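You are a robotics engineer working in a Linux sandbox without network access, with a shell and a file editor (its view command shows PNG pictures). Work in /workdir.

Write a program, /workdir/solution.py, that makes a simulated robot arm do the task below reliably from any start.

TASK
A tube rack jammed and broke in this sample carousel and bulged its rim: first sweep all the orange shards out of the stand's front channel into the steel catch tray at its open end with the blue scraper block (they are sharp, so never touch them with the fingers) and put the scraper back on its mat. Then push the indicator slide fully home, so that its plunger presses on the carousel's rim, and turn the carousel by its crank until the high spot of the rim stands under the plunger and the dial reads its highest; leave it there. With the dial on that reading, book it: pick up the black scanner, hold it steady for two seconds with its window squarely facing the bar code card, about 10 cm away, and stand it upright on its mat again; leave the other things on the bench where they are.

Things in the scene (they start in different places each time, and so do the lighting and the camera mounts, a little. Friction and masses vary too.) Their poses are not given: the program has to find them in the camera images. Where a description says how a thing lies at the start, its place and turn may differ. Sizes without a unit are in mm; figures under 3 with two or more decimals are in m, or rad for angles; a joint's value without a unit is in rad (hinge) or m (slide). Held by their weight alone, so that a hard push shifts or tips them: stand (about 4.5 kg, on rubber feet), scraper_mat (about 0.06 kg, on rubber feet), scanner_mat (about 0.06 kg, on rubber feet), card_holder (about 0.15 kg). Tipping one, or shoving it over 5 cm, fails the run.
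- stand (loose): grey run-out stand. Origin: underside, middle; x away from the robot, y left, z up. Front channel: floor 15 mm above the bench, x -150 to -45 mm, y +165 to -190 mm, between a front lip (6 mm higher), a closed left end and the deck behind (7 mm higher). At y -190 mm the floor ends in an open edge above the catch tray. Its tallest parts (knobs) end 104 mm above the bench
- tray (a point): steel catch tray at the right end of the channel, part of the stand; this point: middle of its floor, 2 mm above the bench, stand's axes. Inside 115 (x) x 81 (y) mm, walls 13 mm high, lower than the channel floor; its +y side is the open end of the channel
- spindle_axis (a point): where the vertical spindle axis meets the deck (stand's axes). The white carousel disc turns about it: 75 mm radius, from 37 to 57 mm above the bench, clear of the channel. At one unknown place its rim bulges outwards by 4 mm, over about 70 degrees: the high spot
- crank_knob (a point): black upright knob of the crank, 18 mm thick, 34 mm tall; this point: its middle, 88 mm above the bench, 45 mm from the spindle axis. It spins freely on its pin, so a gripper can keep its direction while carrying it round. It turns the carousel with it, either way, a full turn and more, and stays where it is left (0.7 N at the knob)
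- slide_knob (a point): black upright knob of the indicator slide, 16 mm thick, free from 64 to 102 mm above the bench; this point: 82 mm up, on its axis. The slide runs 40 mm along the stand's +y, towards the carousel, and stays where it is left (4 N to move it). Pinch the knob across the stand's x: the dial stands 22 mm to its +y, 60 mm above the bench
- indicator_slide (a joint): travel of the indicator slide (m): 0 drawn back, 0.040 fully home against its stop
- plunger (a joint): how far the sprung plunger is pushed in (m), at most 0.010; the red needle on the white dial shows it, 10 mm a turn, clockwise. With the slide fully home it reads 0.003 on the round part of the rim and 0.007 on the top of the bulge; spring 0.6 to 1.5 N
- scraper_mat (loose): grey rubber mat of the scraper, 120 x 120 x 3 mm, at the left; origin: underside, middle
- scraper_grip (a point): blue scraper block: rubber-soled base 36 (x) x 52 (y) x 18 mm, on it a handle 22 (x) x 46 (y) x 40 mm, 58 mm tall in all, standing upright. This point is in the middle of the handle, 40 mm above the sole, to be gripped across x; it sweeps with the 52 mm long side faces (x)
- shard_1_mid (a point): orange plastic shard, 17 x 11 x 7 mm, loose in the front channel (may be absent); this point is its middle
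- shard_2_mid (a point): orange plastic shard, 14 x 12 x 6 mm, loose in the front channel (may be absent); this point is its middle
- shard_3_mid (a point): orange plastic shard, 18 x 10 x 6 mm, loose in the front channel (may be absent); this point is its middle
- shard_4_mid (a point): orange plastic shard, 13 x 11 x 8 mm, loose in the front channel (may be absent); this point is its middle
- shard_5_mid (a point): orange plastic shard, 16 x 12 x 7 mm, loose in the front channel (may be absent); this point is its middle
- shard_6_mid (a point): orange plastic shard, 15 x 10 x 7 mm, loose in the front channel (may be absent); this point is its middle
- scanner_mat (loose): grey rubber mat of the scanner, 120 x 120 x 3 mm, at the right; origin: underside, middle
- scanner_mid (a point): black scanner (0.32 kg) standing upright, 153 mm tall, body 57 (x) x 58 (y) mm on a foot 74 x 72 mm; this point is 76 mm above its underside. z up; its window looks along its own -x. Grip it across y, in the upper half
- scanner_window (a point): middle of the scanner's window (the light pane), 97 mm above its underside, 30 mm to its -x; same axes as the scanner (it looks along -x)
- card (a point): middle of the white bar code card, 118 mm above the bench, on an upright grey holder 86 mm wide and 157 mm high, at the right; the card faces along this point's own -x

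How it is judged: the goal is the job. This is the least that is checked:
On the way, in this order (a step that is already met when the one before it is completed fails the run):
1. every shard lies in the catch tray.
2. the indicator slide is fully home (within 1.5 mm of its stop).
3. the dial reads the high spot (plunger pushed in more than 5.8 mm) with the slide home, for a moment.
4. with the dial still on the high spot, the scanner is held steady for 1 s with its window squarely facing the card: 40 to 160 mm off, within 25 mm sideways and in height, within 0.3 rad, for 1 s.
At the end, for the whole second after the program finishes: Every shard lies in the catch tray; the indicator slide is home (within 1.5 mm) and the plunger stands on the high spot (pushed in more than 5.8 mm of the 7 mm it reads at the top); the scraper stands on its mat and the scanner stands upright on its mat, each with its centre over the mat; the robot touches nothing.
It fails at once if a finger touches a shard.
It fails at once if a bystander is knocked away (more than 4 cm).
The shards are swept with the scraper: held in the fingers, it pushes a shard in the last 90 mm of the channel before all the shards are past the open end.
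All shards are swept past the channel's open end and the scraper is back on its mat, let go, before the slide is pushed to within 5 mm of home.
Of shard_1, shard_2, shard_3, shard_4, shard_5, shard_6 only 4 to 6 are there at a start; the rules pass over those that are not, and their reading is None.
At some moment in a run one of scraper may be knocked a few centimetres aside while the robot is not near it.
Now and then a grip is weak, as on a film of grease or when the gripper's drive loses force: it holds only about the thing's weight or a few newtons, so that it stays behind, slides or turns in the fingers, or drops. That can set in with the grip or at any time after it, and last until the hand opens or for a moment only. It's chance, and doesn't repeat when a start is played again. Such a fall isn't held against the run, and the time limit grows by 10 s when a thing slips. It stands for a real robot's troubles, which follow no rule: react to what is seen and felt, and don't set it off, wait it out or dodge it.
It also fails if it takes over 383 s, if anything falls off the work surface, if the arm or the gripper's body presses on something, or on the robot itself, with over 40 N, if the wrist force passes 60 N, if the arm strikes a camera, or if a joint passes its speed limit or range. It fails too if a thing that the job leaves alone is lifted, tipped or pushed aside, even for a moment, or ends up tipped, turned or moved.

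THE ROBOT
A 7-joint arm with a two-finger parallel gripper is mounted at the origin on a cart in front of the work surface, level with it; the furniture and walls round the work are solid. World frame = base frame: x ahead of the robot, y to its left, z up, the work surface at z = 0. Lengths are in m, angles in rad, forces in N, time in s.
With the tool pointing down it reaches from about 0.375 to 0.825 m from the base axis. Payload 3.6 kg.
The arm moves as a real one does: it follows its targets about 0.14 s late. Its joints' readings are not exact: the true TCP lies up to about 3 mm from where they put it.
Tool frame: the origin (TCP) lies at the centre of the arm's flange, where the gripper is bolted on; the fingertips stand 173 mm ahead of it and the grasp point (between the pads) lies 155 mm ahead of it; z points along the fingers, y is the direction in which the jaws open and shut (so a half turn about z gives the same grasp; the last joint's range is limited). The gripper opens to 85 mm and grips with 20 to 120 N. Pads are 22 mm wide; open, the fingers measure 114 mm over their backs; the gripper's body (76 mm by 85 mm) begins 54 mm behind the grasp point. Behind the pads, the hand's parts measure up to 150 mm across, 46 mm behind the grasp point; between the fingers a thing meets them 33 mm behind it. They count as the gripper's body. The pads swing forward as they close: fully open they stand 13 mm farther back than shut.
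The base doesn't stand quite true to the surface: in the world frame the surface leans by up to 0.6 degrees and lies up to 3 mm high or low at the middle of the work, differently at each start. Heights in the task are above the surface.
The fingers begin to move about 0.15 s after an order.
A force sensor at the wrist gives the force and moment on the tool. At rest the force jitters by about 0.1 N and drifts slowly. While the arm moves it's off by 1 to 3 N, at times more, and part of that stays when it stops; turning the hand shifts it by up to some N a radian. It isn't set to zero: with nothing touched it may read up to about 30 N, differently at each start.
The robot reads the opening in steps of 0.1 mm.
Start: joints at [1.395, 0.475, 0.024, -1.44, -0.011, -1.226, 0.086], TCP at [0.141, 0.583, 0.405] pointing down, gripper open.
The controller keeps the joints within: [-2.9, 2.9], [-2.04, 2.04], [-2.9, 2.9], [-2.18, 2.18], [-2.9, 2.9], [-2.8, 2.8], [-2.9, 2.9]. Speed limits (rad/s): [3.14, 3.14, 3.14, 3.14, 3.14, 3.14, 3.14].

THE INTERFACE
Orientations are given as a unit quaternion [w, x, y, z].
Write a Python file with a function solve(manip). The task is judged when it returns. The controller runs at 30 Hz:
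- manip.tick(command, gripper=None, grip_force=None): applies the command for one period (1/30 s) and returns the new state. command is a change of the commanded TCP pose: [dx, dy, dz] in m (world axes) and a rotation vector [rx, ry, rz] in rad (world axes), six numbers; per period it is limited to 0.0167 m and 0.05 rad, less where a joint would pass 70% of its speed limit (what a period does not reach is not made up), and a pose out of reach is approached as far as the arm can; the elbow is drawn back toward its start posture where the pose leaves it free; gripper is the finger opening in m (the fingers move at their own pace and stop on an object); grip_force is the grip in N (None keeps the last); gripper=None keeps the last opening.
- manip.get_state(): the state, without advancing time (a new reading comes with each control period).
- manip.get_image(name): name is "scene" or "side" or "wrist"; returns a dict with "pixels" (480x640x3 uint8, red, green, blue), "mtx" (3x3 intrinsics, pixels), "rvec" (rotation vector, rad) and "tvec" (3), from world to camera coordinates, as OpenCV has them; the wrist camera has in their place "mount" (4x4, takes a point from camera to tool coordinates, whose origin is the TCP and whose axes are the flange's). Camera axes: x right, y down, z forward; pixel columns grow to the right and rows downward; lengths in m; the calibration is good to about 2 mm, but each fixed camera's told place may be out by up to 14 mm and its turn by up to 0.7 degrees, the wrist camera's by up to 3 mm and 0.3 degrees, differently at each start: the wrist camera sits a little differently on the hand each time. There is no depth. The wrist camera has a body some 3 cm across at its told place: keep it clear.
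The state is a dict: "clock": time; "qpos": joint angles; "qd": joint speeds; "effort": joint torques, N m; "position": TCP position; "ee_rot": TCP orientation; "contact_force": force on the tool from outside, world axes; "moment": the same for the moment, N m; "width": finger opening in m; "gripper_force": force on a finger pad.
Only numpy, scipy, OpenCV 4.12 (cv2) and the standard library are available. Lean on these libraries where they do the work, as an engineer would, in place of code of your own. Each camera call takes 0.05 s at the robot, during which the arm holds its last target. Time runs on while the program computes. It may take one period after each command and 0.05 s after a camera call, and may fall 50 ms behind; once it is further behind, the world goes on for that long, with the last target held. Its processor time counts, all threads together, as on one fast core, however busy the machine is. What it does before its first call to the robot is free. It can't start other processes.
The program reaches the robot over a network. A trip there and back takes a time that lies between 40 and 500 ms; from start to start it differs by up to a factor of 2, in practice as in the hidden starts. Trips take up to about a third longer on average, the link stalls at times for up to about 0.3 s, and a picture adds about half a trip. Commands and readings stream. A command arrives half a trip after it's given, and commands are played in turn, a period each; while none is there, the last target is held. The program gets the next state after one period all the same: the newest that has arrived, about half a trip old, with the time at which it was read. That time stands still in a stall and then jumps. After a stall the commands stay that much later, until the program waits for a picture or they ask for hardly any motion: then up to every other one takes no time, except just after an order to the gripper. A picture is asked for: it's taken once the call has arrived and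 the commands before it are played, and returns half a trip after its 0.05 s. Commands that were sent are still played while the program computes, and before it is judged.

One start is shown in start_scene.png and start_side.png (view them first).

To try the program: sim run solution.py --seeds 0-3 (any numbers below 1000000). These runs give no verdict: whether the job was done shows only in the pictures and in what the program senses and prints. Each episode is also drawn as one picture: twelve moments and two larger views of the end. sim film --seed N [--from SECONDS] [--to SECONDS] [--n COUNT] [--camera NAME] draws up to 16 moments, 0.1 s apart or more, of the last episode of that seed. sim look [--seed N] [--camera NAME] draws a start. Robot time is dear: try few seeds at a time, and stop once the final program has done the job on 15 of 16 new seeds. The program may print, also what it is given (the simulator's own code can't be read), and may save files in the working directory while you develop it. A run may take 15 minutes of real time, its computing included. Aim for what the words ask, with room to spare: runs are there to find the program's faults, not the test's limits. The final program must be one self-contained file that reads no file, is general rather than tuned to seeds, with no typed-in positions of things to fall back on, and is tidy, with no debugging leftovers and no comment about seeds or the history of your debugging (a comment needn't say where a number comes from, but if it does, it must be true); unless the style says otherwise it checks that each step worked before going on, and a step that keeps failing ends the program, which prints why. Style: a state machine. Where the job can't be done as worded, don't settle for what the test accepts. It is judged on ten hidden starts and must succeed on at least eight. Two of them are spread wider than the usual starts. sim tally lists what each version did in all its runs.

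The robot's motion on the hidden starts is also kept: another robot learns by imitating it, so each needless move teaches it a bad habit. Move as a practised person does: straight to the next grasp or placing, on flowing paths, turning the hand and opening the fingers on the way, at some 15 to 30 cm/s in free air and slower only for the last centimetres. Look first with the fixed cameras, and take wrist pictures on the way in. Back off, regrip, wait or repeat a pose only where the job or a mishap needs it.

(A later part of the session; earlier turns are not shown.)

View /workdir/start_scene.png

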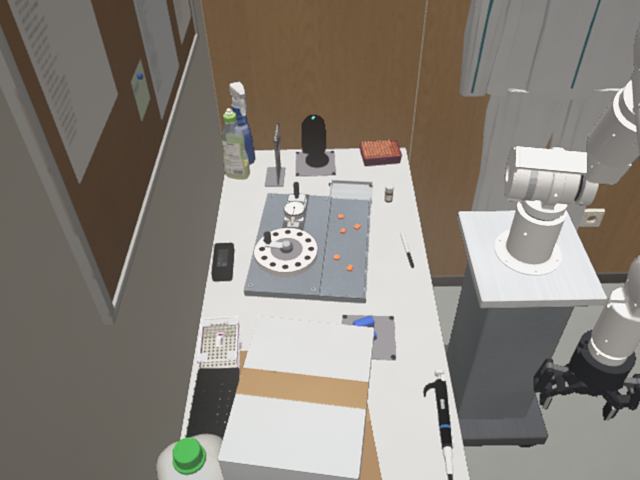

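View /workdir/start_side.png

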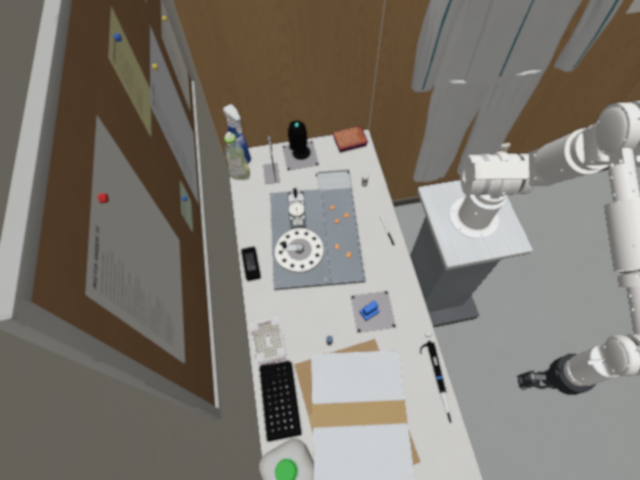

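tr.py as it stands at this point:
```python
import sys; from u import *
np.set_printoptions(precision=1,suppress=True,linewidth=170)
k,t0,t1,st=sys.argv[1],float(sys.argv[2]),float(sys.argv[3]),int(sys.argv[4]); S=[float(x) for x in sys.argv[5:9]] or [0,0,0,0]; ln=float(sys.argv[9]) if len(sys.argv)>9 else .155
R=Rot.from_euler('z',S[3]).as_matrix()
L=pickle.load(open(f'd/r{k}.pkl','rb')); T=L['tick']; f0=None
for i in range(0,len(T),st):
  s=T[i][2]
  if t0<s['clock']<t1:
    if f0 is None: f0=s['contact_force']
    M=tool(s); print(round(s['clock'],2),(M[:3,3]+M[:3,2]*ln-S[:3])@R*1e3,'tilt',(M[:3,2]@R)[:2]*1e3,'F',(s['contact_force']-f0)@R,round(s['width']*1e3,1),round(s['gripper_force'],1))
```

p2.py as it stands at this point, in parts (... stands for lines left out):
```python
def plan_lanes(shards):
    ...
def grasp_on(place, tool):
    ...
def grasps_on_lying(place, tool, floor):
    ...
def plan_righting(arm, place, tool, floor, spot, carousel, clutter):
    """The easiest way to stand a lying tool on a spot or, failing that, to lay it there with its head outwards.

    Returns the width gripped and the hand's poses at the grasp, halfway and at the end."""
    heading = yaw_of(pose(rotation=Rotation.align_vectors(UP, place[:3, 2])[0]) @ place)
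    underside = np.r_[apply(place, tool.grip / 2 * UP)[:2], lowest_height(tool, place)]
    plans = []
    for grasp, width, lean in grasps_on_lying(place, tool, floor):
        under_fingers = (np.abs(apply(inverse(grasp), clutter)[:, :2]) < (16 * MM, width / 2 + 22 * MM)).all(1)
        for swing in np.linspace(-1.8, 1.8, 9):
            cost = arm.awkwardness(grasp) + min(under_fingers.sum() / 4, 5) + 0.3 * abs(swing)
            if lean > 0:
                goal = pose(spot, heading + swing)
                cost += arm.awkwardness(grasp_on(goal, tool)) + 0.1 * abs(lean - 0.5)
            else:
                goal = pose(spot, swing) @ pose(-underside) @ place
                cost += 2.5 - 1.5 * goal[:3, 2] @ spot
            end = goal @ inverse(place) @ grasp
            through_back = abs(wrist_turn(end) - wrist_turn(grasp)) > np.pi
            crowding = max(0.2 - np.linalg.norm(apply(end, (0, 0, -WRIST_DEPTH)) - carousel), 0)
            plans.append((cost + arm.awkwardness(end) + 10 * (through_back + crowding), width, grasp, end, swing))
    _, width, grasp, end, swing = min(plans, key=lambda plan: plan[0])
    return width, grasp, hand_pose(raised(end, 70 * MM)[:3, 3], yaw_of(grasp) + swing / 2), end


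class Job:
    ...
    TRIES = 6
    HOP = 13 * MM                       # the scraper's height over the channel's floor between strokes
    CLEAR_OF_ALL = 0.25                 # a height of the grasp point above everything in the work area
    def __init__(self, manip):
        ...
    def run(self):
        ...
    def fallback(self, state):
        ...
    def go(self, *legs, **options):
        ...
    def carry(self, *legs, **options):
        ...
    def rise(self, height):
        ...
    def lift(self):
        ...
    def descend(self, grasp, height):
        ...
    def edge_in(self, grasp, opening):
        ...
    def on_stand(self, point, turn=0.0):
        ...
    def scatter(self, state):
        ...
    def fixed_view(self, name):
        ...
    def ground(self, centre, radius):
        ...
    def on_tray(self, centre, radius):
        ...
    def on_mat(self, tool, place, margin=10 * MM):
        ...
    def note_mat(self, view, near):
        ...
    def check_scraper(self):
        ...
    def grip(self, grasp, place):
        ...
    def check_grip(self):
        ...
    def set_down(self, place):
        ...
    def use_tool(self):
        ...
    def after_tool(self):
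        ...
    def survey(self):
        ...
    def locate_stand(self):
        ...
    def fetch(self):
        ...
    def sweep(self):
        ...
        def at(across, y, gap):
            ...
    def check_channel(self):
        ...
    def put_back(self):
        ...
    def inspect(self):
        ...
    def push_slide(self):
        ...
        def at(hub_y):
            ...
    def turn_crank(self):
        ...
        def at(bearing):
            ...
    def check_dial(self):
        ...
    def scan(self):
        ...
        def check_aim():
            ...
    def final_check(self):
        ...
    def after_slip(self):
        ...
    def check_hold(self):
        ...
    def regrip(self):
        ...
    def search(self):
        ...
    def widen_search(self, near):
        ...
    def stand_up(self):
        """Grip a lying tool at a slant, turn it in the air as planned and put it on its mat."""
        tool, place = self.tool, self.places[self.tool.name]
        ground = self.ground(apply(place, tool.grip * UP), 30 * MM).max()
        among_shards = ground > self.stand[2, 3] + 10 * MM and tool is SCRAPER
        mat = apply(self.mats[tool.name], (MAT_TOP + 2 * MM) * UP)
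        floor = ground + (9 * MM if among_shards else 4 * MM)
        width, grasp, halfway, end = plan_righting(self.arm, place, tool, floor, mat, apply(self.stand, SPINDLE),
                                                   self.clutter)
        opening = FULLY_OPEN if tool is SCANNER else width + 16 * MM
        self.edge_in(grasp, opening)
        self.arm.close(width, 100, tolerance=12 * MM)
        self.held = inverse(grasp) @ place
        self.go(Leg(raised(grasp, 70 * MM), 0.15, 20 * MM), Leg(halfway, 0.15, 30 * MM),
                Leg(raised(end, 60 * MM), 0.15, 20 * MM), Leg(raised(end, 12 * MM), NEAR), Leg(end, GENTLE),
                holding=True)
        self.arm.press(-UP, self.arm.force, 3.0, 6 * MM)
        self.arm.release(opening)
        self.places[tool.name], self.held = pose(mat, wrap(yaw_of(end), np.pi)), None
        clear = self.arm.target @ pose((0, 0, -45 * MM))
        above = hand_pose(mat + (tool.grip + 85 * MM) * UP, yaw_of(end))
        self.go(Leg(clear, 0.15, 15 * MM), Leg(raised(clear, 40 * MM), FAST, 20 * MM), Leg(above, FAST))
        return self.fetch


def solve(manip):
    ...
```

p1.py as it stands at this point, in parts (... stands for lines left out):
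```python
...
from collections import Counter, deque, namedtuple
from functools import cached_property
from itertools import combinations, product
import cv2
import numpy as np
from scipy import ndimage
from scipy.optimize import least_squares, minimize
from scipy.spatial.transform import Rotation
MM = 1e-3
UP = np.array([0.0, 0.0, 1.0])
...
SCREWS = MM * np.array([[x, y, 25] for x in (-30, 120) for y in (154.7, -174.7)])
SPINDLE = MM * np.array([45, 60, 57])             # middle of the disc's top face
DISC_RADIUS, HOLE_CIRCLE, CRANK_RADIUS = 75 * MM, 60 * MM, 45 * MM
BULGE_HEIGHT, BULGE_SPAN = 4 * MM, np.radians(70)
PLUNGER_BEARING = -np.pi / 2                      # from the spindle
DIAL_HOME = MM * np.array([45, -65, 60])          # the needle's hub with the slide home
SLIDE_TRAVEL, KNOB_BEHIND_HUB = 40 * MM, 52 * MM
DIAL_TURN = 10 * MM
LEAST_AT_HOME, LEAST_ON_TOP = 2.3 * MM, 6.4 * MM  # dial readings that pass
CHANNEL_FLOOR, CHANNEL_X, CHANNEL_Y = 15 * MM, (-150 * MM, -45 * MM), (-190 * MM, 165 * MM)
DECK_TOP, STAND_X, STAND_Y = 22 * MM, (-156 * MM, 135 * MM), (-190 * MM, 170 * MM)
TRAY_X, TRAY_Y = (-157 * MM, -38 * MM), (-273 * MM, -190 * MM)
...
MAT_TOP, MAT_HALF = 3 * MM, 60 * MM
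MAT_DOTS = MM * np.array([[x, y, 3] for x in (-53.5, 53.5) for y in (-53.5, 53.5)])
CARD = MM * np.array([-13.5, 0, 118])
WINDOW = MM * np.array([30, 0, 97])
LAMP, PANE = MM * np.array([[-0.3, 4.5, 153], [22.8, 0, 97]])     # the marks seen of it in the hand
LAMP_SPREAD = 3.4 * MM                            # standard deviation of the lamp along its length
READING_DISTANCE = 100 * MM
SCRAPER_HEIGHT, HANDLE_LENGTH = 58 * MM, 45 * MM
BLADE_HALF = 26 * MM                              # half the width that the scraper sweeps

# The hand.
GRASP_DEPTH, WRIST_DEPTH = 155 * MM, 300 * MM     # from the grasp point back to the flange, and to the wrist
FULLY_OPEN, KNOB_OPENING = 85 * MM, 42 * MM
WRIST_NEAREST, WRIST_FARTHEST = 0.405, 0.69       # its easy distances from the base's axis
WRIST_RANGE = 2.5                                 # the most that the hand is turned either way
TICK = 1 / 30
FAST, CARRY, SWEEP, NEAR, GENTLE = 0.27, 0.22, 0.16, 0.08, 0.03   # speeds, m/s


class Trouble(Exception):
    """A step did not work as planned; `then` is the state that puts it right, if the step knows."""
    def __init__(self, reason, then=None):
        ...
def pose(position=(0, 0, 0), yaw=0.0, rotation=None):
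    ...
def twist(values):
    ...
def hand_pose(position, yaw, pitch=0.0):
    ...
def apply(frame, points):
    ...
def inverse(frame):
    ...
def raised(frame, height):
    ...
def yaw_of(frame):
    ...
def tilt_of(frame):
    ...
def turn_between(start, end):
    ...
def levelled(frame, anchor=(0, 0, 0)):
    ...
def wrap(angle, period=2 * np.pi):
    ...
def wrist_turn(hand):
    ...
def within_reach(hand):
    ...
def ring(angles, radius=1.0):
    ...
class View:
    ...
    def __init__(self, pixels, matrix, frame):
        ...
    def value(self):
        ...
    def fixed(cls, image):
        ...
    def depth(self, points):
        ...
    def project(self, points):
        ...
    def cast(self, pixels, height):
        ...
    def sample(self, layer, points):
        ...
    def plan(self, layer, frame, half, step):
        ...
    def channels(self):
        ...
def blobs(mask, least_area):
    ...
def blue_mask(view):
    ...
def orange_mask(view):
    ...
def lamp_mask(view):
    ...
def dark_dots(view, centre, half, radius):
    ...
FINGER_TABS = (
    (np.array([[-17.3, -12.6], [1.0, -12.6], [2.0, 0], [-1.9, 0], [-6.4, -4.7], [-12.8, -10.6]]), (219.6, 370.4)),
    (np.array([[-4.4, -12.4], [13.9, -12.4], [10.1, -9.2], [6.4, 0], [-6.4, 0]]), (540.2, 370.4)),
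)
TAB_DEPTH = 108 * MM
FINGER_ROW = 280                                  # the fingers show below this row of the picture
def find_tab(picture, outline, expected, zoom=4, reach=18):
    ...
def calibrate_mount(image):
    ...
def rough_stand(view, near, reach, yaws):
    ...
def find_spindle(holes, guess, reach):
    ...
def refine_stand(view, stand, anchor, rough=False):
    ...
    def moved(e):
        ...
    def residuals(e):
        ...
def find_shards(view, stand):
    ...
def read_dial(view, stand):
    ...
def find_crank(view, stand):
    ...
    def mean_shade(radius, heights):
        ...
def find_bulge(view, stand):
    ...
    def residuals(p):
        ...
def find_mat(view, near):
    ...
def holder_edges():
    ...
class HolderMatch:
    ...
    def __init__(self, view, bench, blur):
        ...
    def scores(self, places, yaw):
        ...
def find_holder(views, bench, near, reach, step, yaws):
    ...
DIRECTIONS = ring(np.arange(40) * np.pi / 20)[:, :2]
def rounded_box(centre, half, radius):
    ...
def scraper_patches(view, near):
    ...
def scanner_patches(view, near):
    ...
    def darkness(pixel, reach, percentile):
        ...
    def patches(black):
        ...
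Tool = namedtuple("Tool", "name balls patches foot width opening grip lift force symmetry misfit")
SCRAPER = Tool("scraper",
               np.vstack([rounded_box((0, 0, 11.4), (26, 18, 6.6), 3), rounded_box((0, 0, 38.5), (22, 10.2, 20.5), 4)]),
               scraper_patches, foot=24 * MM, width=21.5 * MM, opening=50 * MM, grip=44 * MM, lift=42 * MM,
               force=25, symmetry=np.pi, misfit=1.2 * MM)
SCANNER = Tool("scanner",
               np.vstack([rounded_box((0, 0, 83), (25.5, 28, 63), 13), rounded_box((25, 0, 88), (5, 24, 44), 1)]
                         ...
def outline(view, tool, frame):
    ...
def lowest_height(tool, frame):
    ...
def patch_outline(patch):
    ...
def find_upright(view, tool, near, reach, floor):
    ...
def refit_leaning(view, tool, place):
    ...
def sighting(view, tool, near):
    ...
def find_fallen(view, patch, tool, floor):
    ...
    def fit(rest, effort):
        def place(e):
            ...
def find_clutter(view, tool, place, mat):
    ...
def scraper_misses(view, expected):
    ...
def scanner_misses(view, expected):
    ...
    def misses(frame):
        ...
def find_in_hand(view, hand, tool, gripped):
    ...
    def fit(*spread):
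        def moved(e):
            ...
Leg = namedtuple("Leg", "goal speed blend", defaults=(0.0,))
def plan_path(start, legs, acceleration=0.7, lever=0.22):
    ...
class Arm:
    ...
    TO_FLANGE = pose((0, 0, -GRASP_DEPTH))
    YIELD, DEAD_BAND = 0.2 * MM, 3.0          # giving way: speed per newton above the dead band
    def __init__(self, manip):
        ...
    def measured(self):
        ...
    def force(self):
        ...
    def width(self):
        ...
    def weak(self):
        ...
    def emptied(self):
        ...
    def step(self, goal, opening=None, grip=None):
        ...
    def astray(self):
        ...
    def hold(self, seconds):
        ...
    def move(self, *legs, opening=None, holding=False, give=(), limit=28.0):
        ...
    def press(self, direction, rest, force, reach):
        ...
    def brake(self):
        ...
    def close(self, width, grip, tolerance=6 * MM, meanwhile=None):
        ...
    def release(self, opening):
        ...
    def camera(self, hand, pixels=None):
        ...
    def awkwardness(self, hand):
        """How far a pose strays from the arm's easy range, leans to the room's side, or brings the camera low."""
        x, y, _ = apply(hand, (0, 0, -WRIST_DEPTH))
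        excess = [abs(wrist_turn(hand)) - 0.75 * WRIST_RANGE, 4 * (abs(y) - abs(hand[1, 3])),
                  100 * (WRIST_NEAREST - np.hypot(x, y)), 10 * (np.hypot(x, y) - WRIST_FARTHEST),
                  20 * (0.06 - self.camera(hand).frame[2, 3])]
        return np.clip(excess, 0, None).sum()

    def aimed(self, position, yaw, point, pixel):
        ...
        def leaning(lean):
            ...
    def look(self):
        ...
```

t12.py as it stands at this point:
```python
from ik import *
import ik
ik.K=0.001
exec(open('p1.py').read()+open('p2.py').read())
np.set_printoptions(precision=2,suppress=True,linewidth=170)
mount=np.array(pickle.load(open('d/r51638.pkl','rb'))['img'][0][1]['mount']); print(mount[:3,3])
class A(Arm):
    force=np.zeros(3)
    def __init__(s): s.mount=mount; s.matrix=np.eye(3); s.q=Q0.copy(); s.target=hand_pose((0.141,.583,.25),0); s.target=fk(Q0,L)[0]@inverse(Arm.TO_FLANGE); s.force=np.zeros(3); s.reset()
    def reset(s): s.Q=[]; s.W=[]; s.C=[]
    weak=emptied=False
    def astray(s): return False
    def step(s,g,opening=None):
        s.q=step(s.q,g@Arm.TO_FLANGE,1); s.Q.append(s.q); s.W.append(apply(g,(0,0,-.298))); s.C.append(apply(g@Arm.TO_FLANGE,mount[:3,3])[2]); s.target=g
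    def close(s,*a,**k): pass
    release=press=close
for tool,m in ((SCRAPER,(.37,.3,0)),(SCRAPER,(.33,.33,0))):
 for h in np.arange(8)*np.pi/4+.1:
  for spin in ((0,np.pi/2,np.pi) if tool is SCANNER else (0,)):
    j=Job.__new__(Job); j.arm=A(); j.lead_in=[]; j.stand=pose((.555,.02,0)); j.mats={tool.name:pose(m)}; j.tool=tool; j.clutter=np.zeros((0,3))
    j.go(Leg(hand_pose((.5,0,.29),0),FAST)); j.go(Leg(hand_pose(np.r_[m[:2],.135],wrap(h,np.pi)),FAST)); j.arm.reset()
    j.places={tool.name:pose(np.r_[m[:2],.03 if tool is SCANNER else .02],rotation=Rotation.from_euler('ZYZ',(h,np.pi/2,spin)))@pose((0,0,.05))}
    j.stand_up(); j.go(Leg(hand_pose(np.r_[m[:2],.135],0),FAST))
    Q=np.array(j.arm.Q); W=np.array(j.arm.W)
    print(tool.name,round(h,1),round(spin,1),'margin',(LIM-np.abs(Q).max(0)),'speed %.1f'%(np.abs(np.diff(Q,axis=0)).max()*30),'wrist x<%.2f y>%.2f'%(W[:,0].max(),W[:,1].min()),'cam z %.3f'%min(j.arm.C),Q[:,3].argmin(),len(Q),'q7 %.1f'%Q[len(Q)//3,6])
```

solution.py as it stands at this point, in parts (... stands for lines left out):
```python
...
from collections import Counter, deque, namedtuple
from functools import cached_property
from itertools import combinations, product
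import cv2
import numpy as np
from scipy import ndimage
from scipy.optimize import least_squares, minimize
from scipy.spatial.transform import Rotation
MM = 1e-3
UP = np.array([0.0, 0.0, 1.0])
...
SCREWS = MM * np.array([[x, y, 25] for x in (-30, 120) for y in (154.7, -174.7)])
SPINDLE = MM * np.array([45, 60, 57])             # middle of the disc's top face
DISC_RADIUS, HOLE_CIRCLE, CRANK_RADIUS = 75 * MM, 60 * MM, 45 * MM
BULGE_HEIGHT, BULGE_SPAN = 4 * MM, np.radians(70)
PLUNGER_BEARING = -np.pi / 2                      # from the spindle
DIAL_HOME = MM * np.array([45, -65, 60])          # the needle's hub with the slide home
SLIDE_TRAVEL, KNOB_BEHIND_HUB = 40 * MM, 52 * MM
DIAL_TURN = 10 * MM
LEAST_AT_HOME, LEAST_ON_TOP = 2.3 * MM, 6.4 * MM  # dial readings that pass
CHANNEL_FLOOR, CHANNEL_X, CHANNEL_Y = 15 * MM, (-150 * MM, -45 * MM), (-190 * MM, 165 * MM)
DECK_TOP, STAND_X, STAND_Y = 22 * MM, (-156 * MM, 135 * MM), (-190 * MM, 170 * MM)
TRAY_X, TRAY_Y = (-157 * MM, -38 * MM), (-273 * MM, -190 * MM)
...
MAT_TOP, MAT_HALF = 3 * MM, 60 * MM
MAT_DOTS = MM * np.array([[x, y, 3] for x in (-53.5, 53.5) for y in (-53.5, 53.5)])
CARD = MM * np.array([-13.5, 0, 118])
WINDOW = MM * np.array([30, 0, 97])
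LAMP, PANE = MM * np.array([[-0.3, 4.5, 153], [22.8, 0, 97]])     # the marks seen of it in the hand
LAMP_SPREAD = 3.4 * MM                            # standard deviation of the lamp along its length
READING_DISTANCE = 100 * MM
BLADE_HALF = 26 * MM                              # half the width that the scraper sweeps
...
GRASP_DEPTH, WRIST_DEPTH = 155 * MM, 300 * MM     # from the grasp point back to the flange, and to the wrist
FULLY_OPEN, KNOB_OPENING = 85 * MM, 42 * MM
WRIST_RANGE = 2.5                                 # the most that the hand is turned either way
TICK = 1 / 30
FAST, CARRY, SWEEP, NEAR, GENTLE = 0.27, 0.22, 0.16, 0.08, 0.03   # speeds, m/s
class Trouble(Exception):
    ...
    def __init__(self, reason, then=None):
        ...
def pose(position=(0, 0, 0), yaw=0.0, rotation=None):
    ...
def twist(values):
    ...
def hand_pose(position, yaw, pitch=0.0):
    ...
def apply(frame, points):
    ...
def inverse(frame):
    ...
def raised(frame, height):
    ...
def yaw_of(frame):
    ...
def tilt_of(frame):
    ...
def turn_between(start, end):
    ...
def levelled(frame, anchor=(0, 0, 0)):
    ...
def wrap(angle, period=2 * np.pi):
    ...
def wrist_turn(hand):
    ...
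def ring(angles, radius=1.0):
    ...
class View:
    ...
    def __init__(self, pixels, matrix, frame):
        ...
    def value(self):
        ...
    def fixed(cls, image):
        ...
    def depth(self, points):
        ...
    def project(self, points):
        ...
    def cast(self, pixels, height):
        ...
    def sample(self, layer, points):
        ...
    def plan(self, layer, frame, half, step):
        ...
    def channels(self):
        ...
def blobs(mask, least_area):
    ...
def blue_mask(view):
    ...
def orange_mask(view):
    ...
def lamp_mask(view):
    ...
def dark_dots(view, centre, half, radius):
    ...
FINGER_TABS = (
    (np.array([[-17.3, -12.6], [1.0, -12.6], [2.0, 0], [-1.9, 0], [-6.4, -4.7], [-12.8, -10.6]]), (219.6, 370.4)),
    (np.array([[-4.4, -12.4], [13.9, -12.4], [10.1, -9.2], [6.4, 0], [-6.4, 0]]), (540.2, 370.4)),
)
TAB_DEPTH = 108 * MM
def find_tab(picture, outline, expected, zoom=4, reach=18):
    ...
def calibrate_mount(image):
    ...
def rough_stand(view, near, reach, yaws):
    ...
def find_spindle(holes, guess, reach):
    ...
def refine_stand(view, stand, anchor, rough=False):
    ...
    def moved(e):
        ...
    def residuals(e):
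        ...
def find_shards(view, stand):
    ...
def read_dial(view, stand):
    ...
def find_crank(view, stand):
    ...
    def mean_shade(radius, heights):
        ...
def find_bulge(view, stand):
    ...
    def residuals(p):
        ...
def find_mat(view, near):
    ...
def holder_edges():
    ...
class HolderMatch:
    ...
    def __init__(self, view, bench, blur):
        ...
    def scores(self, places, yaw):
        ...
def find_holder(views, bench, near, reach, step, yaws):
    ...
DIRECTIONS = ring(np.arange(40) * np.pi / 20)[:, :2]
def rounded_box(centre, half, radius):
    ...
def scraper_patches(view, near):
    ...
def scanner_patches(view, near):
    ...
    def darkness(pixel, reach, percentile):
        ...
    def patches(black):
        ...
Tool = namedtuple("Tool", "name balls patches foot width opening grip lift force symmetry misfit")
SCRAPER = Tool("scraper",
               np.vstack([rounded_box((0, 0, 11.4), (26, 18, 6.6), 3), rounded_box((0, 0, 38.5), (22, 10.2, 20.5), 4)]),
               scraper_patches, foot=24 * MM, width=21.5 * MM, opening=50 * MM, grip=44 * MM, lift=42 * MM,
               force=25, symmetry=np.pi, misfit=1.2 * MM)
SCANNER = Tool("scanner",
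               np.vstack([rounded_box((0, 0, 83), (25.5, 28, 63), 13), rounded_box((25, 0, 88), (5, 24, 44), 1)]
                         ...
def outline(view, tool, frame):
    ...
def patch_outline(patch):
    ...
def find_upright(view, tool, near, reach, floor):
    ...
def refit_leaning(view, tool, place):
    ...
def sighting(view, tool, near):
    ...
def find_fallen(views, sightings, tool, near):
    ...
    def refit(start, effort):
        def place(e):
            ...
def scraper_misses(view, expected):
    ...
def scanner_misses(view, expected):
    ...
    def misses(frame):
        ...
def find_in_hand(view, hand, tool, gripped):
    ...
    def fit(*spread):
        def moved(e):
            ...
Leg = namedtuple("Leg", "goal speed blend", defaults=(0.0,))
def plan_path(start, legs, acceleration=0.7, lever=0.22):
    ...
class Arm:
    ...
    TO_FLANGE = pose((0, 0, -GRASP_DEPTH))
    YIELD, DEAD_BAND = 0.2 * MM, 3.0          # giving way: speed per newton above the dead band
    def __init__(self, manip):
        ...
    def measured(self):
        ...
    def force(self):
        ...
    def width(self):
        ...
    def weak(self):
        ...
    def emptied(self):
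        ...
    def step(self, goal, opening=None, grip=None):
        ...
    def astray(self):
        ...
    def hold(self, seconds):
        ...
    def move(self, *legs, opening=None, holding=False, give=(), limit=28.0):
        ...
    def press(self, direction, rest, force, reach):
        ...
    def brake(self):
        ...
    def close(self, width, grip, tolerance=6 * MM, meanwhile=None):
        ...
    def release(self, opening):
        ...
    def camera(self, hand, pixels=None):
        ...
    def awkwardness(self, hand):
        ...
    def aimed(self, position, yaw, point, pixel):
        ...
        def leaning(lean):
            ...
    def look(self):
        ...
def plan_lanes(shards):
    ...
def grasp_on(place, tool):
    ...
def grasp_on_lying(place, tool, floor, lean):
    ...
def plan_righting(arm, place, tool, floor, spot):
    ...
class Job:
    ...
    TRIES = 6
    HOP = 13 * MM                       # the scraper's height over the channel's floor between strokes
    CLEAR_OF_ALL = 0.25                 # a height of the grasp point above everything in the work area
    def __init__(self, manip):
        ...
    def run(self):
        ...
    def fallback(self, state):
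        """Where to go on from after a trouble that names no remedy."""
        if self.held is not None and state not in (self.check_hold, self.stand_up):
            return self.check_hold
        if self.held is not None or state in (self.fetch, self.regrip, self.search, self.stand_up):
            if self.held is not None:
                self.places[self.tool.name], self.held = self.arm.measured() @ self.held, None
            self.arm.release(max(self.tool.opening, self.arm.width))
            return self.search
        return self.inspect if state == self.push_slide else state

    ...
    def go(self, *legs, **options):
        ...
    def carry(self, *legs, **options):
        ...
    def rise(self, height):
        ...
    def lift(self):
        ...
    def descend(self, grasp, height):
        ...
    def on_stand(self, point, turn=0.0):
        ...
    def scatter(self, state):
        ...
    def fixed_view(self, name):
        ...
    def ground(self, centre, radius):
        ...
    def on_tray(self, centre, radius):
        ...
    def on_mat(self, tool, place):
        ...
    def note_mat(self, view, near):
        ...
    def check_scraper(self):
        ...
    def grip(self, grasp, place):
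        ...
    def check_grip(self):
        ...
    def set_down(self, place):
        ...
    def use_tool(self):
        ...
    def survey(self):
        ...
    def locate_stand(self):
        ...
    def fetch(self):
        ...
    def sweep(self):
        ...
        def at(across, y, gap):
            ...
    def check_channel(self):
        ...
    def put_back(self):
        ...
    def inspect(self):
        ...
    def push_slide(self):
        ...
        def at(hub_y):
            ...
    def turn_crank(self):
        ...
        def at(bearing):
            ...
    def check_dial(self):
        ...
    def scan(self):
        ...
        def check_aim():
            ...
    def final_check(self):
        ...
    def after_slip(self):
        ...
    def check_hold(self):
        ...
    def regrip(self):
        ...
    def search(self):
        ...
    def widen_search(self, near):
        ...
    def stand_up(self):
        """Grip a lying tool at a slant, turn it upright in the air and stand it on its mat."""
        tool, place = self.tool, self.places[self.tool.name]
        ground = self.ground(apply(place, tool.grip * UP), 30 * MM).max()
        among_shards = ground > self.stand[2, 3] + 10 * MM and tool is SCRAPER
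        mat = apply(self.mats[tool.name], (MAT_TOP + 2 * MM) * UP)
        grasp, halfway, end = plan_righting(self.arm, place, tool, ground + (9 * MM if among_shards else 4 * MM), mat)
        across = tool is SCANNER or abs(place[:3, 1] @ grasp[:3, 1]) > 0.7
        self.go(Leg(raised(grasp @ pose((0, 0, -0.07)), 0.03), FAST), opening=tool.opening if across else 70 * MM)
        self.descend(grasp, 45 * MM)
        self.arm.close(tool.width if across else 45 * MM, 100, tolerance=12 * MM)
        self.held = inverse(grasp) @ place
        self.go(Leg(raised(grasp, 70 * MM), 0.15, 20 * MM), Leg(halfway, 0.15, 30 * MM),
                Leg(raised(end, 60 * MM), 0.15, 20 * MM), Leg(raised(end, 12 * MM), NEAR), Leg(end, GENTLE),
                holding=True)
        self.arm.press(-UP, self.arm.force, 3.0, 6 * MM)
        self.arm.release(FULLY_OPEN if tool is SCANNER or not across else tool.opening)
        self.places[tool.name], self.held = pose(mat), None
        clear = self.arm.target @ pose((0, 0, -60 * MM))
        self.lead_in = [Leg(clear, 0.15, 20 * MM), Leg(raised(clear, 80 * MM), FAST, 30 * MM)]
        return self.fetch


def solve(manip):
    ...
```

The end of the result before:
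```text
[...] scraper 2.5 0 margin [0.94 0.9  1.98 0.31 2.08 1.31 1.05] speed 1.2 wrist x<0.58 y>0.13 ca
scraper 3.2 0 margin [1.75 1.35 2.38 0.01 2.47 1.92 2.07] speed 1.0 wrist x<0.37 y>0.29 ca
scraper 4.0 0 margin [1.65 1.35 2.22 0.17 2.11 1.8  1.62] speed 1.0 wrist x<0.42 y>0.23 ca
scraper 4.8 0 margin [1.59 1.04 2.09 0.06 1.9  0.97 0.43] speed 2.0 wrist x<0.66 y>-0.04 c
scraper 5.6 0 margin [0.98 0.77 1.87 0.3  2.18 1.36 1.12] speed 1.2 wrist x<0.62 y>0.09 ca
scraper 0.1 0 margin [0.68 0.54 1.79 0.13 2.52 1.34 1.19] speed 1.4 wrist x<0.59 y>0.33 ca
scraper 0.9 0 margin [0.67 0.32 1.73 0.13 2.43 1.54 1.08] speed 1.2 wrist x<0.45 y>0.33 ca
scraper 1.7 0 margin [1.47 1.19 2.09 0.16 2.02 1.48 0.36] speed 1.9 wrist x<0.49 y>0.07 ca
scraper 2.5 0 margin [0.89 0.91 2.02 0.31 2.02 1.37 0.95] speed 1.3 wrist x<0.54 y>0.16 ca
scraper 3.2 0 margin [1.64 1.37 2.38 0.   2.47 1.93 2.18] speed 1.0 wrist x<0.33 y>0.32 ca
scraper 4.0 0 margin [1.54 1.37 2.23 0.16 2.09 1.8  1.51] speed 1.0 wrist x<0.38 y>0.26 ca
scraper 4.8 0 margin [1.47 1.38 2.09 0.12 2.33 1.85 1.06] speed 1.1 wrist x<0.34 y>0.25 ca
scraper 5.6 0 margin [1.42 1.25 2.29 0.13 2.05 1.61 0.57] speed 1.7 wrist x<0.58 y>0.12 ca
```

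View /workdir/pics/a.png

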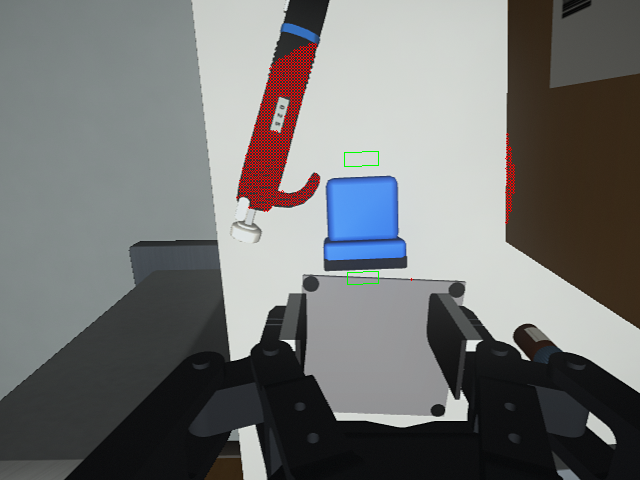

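```bash
cd /workdir && cat p1.py p2.py > solution.py; awk 'length>120{print FILENAME":"FNR": "$0}' solution.py; cat p1.py p2.py rec.py > dev.py; sim run dev.py --seeds 103; sim tally | tail -2
```

```text
seed 103: ran (72.29 s, 0.54 s of it while the program computed)
  peaks (forces smoothed over 0.04 s; joint_speed as a share of its limit): {'wrist_N': 32.4, 'joint_speed': 0.7}
  printed:
      0.0 s  survey
      0.0 s  locate_stand
      3.7 s  fetch
      7.1 s  sweep
     11.9 s  sweep
     17.9 s  check_channel
     18.4 s  put_back
     22.4 s  inspect
     25.3 s  push_slide
     31.2 s  turn_crank
             the dial reads 2.75 mm
     36.8 s  check_dial
             the dial reads 6.69 mm
     39.8 s  fetch
     44.0 s  scan
     48.5 s  put_back
     51.3 s  final_check
             the scraper does not stand on its mat
     52.8 s  fetch
             the scraper is not seen standing there
     57.4 s  search
     57.4 s  stand_up
             the hand met 31 N
     63.0 s  search
             the scraper is not in the wrist picture
     65.8 s  search
             the scraper is not in the wrist picture
     67.9 s  search
             the scraper is not in the wrist picture
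     70.4 s  search
             the wrist cannot turn that far
     70.6 s  search
             the wrist cannot turn that far
     70.8 s  search
             the wrist cannot turn that far
    Giving up: search failed 6 times, last because the wrist cannot turn that far.
    key 53528
seed 103 drawn, picture: /workdir/pics/film_64_103.png
1 run
version 14, dev.py: 1 runs, on seeds 103; peak wrist force 32 N, highest fall 4 mm, largest shift of a thing to be left alone 1 mm
The program as it stands hasn't run.
```

```bash
cd /workdir && python3 tr.py 53528 57.5 64 4; sim film --seed 103 --from 58 --to 66 --n 16 --camera wrist
```

View /workdir/pics/part_8_103.png

```text
57.82 [355.  390.7 128.8] tilt [ 0.3 -0.8] F [0. 0. 0.] 50.0 0.0
57.95 [354.4 391.3 128.8] tilt [ 0.3 -0.8] F [-0.1  0.3  0.1] 50.0 0.0
58.08 [353.6 392.1 128.8] tilt [-0.2 -0.3] F [0.1 0.5 0.5] 50.0 0.0
58.22 [353.6 392.2 128.8] tilt [-0.3 -0.4] F [-0.3  0.4  0.3] 65.5 0.0
58.35 [353.9 392.4 128.9] tilt [-0.1 -0.3] F [-0.6  0.3 -0.1] 74.0 0.0
58.48 [354.5 393.  129. ] tilt [-0.1  0.1] F [ 0.3 -0.  -0. ] 74.0 0.0
58.62 [354.  395.2 129. ] tilt [-1.4  1.2] F [ 0.   0.  -0.2] 74.0 0.0
58.75 [353.6 397.3 129.1] tilt [-1.4  1.7] F [ 0.6 -0.9 -0.2] 74.0 0.0
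58.88 [354.3 398.2 129.2] tilt [-1.5  1.7] F [-0.2 -1.1 -0.7] 74.0 0.0
59.02 [355.3 398.9 129.3] tilt [-1.6  1.7] F [-0.5 -0.3  0.1] 74.0 0.0
59.15 [356.2 399.7 129.5] tilt [-1.7  1.8] F [-1.2 -0.5  1. ] 74.0 0.0
59.28 [357.1 400.5 129.6] tilt [-1.7  1.8] F [-0.8 -0.8  0.6] 74.0 0.0
59.42 [358.  401.3 129.7] tilt [-1.8  1.8] F [-1.6 -1.   0.1] 74.0 0.0
59.55 [358.8 402.  129.8] tilt [-1.7  1.9] F [-1.  -1.9  0.2] 74.0 0.0
59.68 [359.1 402.2 128.5] tilt [-2.5  1.1] F [-1.9 -1.7  0.7] 74.0 0.0
59.82 [359.7 403.2 121.5] tilt [-3.2  0.7] F [-1.5 -1.6  0.5] 74.0 0.0
59.95 [361.2 404.  105.6] tilt [1.5 3.7] F [-1.9 -1.8 -0.2] 74.0 0.0
60.08 [361.3 402.8  86.4] tilt [0.9 1.4] F [-1.7 -1.1  0. ] 74.0 0.0
60.22 [361.6 401.6  70. ] tilt [0.3 0.6] F [-1.2 -1.1  0. ] 74.0 0.0
60.35 [362.6 400.1  59.9] tilt [-0.2  0.5] F [-1.3 -1.2 -0.7] 74.0 0.0
60.48 [364.2 398.6  53.7] tilt [-0.6  1.4] F [-1.4 -1.3  0.1] 74.0 0.0
60.62 [363.8 398.8  48.2] tilt [-0.5  1.2] F [-1.9 -0.9  0.2] 74.0 0.0
60.75 [363.3 399.2  42.8] tilt [-0.3  0.8] F [-1.4 -1.1 -0.1] 74.0 0.0
60.88 [363.  399.4  37.4] tilt [-0.2  0.5] F [-1.1 -1.2  0.3] 74.0 0.0
61.02 [362.9 399.5  32. ] tilt [-0.2  0.3] F [-1.9 -1.1 -0.1] 74.0 0.0
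61.15 [362.8 399.5  26.7] tilt [-0.1  0.3] F [-0.8 -1.4  0. ] 74.0 0.0
61.28 [362.8 399.5  22.3] tilt [-0.3 -0. ] F [-1.1 -0.8 -0.1] 74.0 0.0
61.42 [362.8 399.5  20.8] tilt [-0.2  0.1] F [-1.3 -1.1 -0. ] 74.0 0.0
61.55 [363.  399.8  20.6] tilt [0.5 0.9] F [-1.3 -0.   0.5] 63.6 0.2
61.68 [362.9 400.   21.4] tilt [ 2.8 -3.5] F [-0.1 -2.7 25.3] 56.2 100.6
61.82 [362.9 400.   21.4] tilt [ 2.5 -3.8] F [-2.1 -1.  27. ] 56.2 100.8
61.95 [362.9 400.   21.3] tilt [ 2.2 -4.4] F [-2.2 -1.1 29.5] 56.2 101.0
62.08 [362.9 400.   21.7] tilt [ 1.8 -3. ] F [ 0.  -2.4  5.4] 56.0 103.2
62.22 [361.4 397.4  28.8] tilt [-4.6 -5.8] F [-1.8 -0.9 -1.9] 55.9 104.3
62.35 [360.2 397.3  46.9] tilt [-6.8 -6.5] F [-1.  -1.8 -0.6] 55.9 104.4
62.48 [362.5 399.8  56.6] tilt [0.1 1.2] F [-1.8 -1.  -0.7] 55.9 104.4
62.62 [362.9 399.7  55.8] tilt [0.6 0.6] F [-3.  -2.4 -0.3] 55.9 104.4
62.75 [364.1 402.2  42.1] tilt [5.3 5.2] F [-2.5 -0.9 -1.3] 55.9 104.4
62.88 [362.8 400.8  26.3] tilt [1.9 0.3] F [-2.4 -0.5 -2.6] 55.9 104.4
63.02 [362.7 400.2  21.5] tilt [ 0.7 -1.8] F [-3.6 -1.5 26.1] 55.9 108.1
63.15 [362.7 400.3  21.4] tilt [ 1.7 -2.5] F [-5.  -4.2 26.3] 55.9 107.9
63.28 [362.8 400.3  21.4] tilt [ 1.6 -2.5] F [-6.1 -5.3 28.7] 55.9 108.3
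63.42 [362.7 400.3  21.4] tilt [ 1.5 -2.6] F [-6.1 -5.4 31.5] 55.9 108.6
63.55 [362.7 400.3  21.5] tilt [ 1.6 -3.1] F [-1.1 -1.6 13.4] 56.2 97.0
63.68 [360.9 397.9  27.8] tilt [-4.7 -6.6] F [-1.6 -0.4 -2.7] 56.2 95.6
63.82 [359.2 397.2  50.1] tilt [-8.8 -9.3] F [-1.2 -1.9 -1.9] 56.2 95.7
63.95 [360.8 398.3  82.3] tilt [-5.7 -5.6] F [-1.3 -0.7 -1.3] 56.2 95.7
picture: /workdir/pics/part_8_103.png
```

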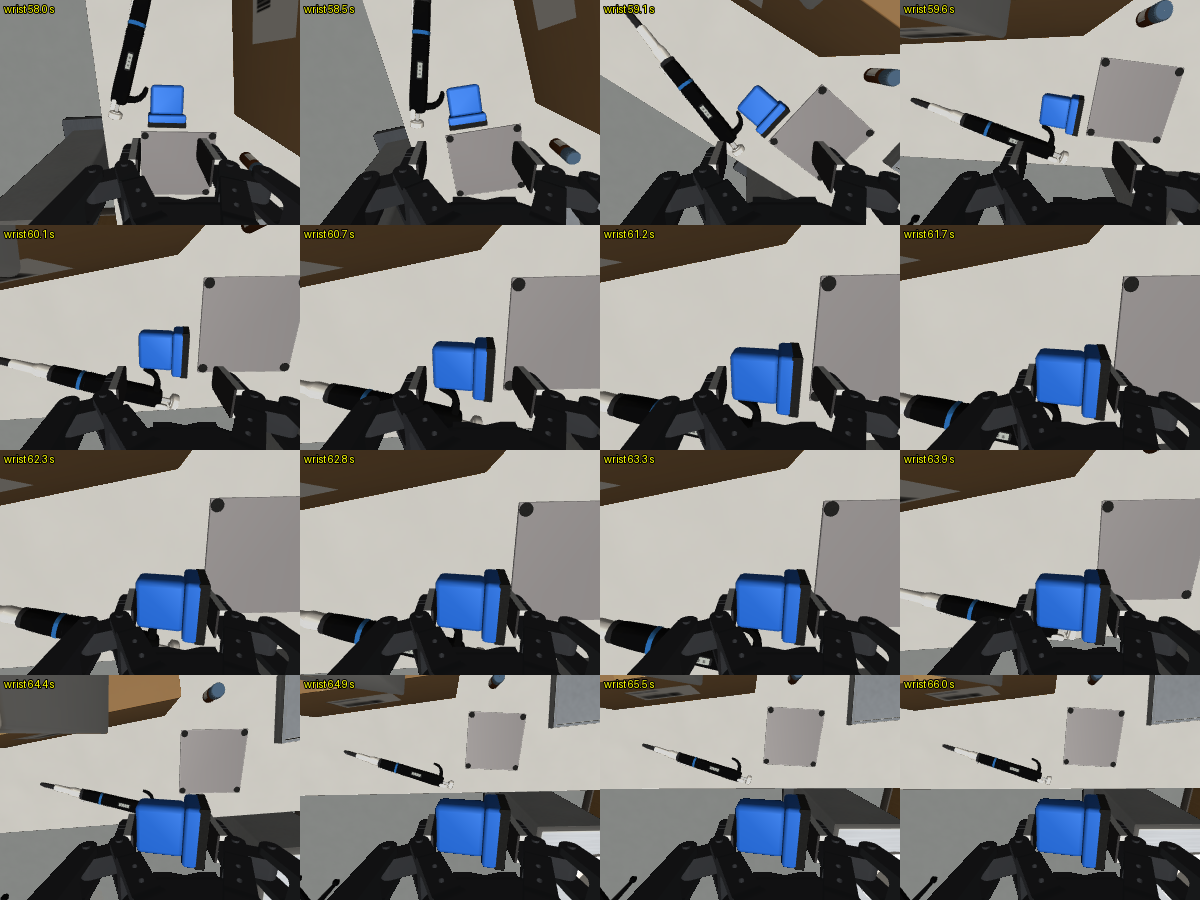

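```bash
cd /workdir && python3 - <<'E'
def rep(s,a,b):
    assert s.count(a)==1,(a,s.count(a)); return s.replace(a,b)
s=open('p2.py').read()
s=rep(s,"self.arm.release(max(self.tool.opening, self.arm.width))","self.arm.release(np.clip(self.arm.width + 12 * MM, self.tool.opening, FULLY_OPEN))")
s=rep(s,"self.arm.close(width, 100, tolerance=12 * MM)\n","self.arm.close(width, 1.6 * tool.force, tolerance=12 * MM)\n")
s=rep(s,'''        self.go(Leg(raised(grasp, 70 * MM), 0.15, 20 * MM), Leg(halfway, 0.15, 30 * MM),
                Leg(raised(end, 60 * MM), 0.15, 20 * MM), Leg(raised(end, 12 * MM), NEAR), Leg(end, GENTLE),
                holding=True)
''','''        self.go(Leg(raised(grasp, 70 * MM), 0.15, 20 * MM), Leg(halfway, 0.15, 30 * MM),
                Leg(raised(end, 60 * MM), 0.15, 20 * MM), Leg(raised(end, 14 * MM), NEAR), Leg(end, GENTLE),
                holding=True, limit=40)
''')
s=rep(s,"cost += 2.5 - 1.5 * goal[:3, 2] @ spot","cost += 2.5 - 1.5 * goal[:3, 2] @ spot")
s=rep(s,"goal = pose(spot, swing) @ pose(-underside) @ place","goal = pose(spot + 3 * MM * UP, swing) @ pose(-underside) @ place")
s=rep(s,"        self.arm.press(-UP, self.arm.force, 3.0, 6 * MM)","        self.arm.press(-UP, self.arm.force, 3.0, 5 * MM)")
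open('p2.py','w').write(s)
E
cat p1.py p2.py > solution.py; awk 'length>120{print FILENAME":"FNR": "$0}' solution.py; cat p1.py p2.py rec.py > dev.py; sim run dev.py --seeds 103; sim tally | tail -2
```

```text
seed 103: stopped at 69.90 s: the arm or the gripper's body pressed on something with over 40 N (arm wrist2 on glove_carton_1_c0) (69.9 s, 0.69 s of it while the program computed)
  peaks (forces smoothed over 0.04 s; joint_speed as a share of its limit): {'wrist_N': 19.52, 'joint_speed': 0.51}
  printed:
      0.0 s  survey
      0.0 s  locate_stand
      3.7 s  fetch
      7.1 s  sweep
     11.9 s  sweep
     17.8 s  check_channel
     18.2 s  put_back
     22.3 s  inspect
     25.2 s  push_slide
     31.1 s  turn_crank
             the dial reads 2.75 mm
     36.7 s  check_dial
             the dial reads 6.69 mm
     39.7 s  fetch
     43.9 s  scan
     48.4 s  put_back
     51.2 s  final_check
             the scraper does not stand on its mat
     52.7 s  fetch
             the scraper is not seen standing there
     57.3 s  search
     57.3 s  stand_up
     66.2 s  fetch
             the scraper is not seen standing there
     67.2 s  search
     67.2 s  stand_up
seed 103 drawn, picture: /workdir/pics/film_65_103.png
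1 run
version 15, dev.py: 1 runs, on seeds 103; peak wrist force 20 N, highest fall 3 mm, largest shift of a thing to be left alone 1 mm
The program as it stands hasn't run.
```

```bash
cd /workdir && python3 - <<'E'
def rep(s,a,b):
    assert s.count(a)==1,(a,s.count(a)); return s.replace(a,b)
s=open('p1.py').read()
s=rep(s,"WRIST_NEAREST, WRIST_FARTHEST = 0.405, 0.69       # its easy distances from the base's axis\n","WRIST_NEAREST = 0.405                             # how near the wrist can come to the base's axis\n")
s=rep(s,'''"""How far a pose strays from the arm's easy range, leans to the room's side, or brings the camera low."""''','''"""How far a pose strays from the arm's easy range, leans away from the work, or brings the camera low."""''')
s=rep(s,"10 * (np.hypot(x, y) - WRIST_FARTHEST),","30 * (np.hypot(x, y) - np.hypot(*hand[:2, 3]) - 0.05),")
open('p1.py','w').write(s)
s=open('p2.py').read()
s=rep(s,"cost += 2.5 - 1.5 * goal[:3, 2] @ spot","cost += 2 + 4 * abs(goal[:3, 2] @ spot)")
s=rep(s,"failing that, to lay it there with its head outwards.","failing that, to lay it there side-on to the robot.")
open('p2.py','w').write(s)
s=open('t12.py').read()
s=s[:s.index('for tool,m in')]+'''
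for tool,m,d in ((SCRAPER,(.385,.275,0),.08),(SCRAPER,(.34,.33,0),.08),(SCANNER,(.55,-.36,0),.03)):
 for h in np.arange(8)*np.pi/4+.1:
    j=Job.__new__(Job); j.arm=A(); j.lead_in=[]; j.stand=pose((.555,.02,0)); j.mats={tool.name:pose(m)}; j.tool=tool; j.clutter=np.zeros((0,3))
    pl=pose(np.r_[m[:2],.03 if tool is SCANNER else .02],rotation=Rotation.from_euler('ZYZ',(h,np.pi/2,np.pi/2)))@pose((0,0,d))
    j.go(Leg(hand_pose((.5,0,.29),0),FAST)); j.go(Leg(within_reach(hand_pose(np.r_[pl[:2,3],.135 if tool is SCRAPER else .24],wrap(h,np.pi))),FAST)); j.arm.reset()
    ends=[]; _p=globals().get('_p',plan_righting)
    def plan_righting(*a): r=_p(*a); ends.append(r); return r
    for n in range(4):
        j.places={tool.name:pl}; j.stand_up(); w,g,_,e=ends[-1]; pl=e@inverse(g)@pl
        if tilt_of(pl)<.1: break
    Q=np.array(j.arm.Q); W=np.array(j.arm.W)
    print(tool.name,round(h,1),'stages',n+1,'margin',(LIM-np.abs(Q).max(0)),'speed %.1f'%(np.abs(np.diff(Q,axis=0)).max()*30),'wrists',*[apply(x,(0,0,-.3)) for x in ends[-1][1::2]],'cam %.2f'%min(j.arm.C))
'''
open('t12.py','w').write(s)
E
python3 t12.py
```

```text
[ 0.07 -0.02  0.03]
scraper 0.1 stages 1 margin [2.   1.09 2.45 0.08 1.84 1.49 0.23] speed 1.9 wrists [0.59 0.3  0.31] [ 0.48 -0.    0.13] cam 0.12
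scraper 0.9 stages 1 margin [2.01 1.1  2.46 0.08 1.78 1.5  0.14] speed 2.1 wrists [0.52 0.44 0.31] [ 0.45 -0.01  0.13] cam 0.12
scraper 1.7 stages 1 margin [1.57 1.1  2.12 0.05 1.67 1.71 0.03] speed 2.3 wrists [0.36 0.48 0.31] [ 0.41 -0.01  0.13] cam 0.12
scraper 2.5 stages 1 margin [0.93 0.91 1.99 0.3  1.82 1.49 1.02] speed 1.4 wrists [0.14 0.48 0.25] [0.48 0.06 0.24] cam 0.07
scraper 3.2 stages 2 margin [1.69 1.22 2.27 0.1  1.95 1.73 0.33] speed 1.9 wrists [0.27 0.39 0.29] [0.47 0.02 0.19] cam 0.10
scraper 4.0 stages 2 margin [1.71 1.09 2.21 0.12 1.79 1.68 0.14] speed 2.1 wrists [0.32 0.36 0.31] [ 0.44 -0.01  0.13] cam 0.12
scraper 4.8 stages 1 margin [0.91 0.83 1.85 0.19 1.78 1.59 1.16] speed 1.5 wrists [ 0.42 -0.06  0.28] [0.17 0.42 0.26] cam 0.10
scraper 5.6 stages 1 margin [0.85 0.4  1.77 0.29 2.3  1.6  0.96] speed 1.3 wrists [0.55 0.14 0.34] [0.14 0.48 0.14] cam 0.15
scraper 0.1 stages 1 margin [0.63 0.3  1.74 0.14 2.48 1.52 1.13] speed 1.3 wrists [0.55 0.35 0.31] [0.07 0.43 0.13] cam 0.12
scraper 0.9 stages 1 margin [ 1.89  1.1   2.43 -0.01  1.62  1.48  0.  ] speed 2.4 wrists [0.47 0.49 0.31] [0.4  0.05 0.13] cam 0.12
scraper 1.7 stages 1 margin [1.45 1.08 2.13 0.17 1.99 1.59 0.3 ] speed 1.8 wrists [0.32 0.54 0.31] [0.49 0.08 0.13] cam 0.12
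scraper 2.5 stages 1 margin [1.45 1.23 2.32 0.16 1.93 1.76 0.32] speed 2.0 wrists [0.13 0.5  0.29] [0.45 0.09 0.19] cam 0.10
scraper 3.2 stages 2 margin [1.54 1.09 2.29 0.09 1.78 1.75 0.13] speed 2.2 wrists [0.27 0.41 0.31] [0.43 0.06 0.13] cam 0.12
scraper 4.0 stages 2 margin [1.57 1.09 2.23 0.03 1.63 1.78 0.  ] speed 2.5 wrists [0.28 0.41 0.31] [0.4  0.05 0.13] cam 0.12
scraper 4.8 stages 2 margin [1.35 1.23 2.05 0.01 1.96 1.84 0.61] speed 1.8 wrists [0.45 0.15 0.26] [0.15 0.45 0.24] cam 0.07
scraper 5.6 stages 1 margin [0.58 0.29 1.76 0.09 2.25 1.72 1.15] speed 1.5 wrists [0.5  0.2  0.31] [0.06 0.4  0.13] cam 0.12
scanner 0.1 stages 1 margin [2.25 0.46 1.61 0.3  1.96 0.99 2.15] speed 1.5 wrists [ 0.78 -0.34  0.32] [ 0.46 -0.08  0.21] cam 0.13
scanner 0.9 stages 1 margin [1.81 1.03 2.45 0.13 0.9  1.49 0.09] speed 3.1 wrists [ 0.7  -0.18  0.32] [ 0.26 -0.36  0.21] cam 0.13
scanner 1.7 stages 1 margin [1.87 1.24 2.17 0.09 0.86 1.44 0.22] speed 3.9 wrists [ 0.52 -0.07  0.3 ] [ 0.28 -0.32  0.27] cam 0.11
scanner 2.5 stages 1 margin [2.43 0.83 2.24 0.18 2.19 1.47 1.24] speed 1.2 wrists [ 0.37 -0.21  0.33] [ 0.68 -0.09  0.21] cam 0.09
scanner 3.2 stages 1 margin [1.8  0.99 2.36 0.19 1.6  1.5  0.6 ] speed 2.1 wrists [ 0.21 -0.39  0.27] [ 0.68 -0.16  0.32] cam 0.15
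scanner 4.0 stages 1 margin [2.32 0.36 1.54 0.72 2.   1.45 1.27] speed 1.1 wrists [ 0.4  -0.54  0.32] [ 0.62 -0.08  0.21] cam 0.13
scanner 4.8 stages 1 margin [2.22 0.34 1.54 0.44 2.34 1.1  1.56] speed 1.3 wrists [ 0.57 -0.59  0.32] [ 0.52 -0.07  0.21] cam 0.13
scanner 5.6 stages 1 margin [2.01 0.14 1.12 0.24 0.66 0.4  2.39] speed 27.1 wrists [ 0.73 -0.51  0.32] [ 0.43 -0.1   0.21] cam 0.13
```

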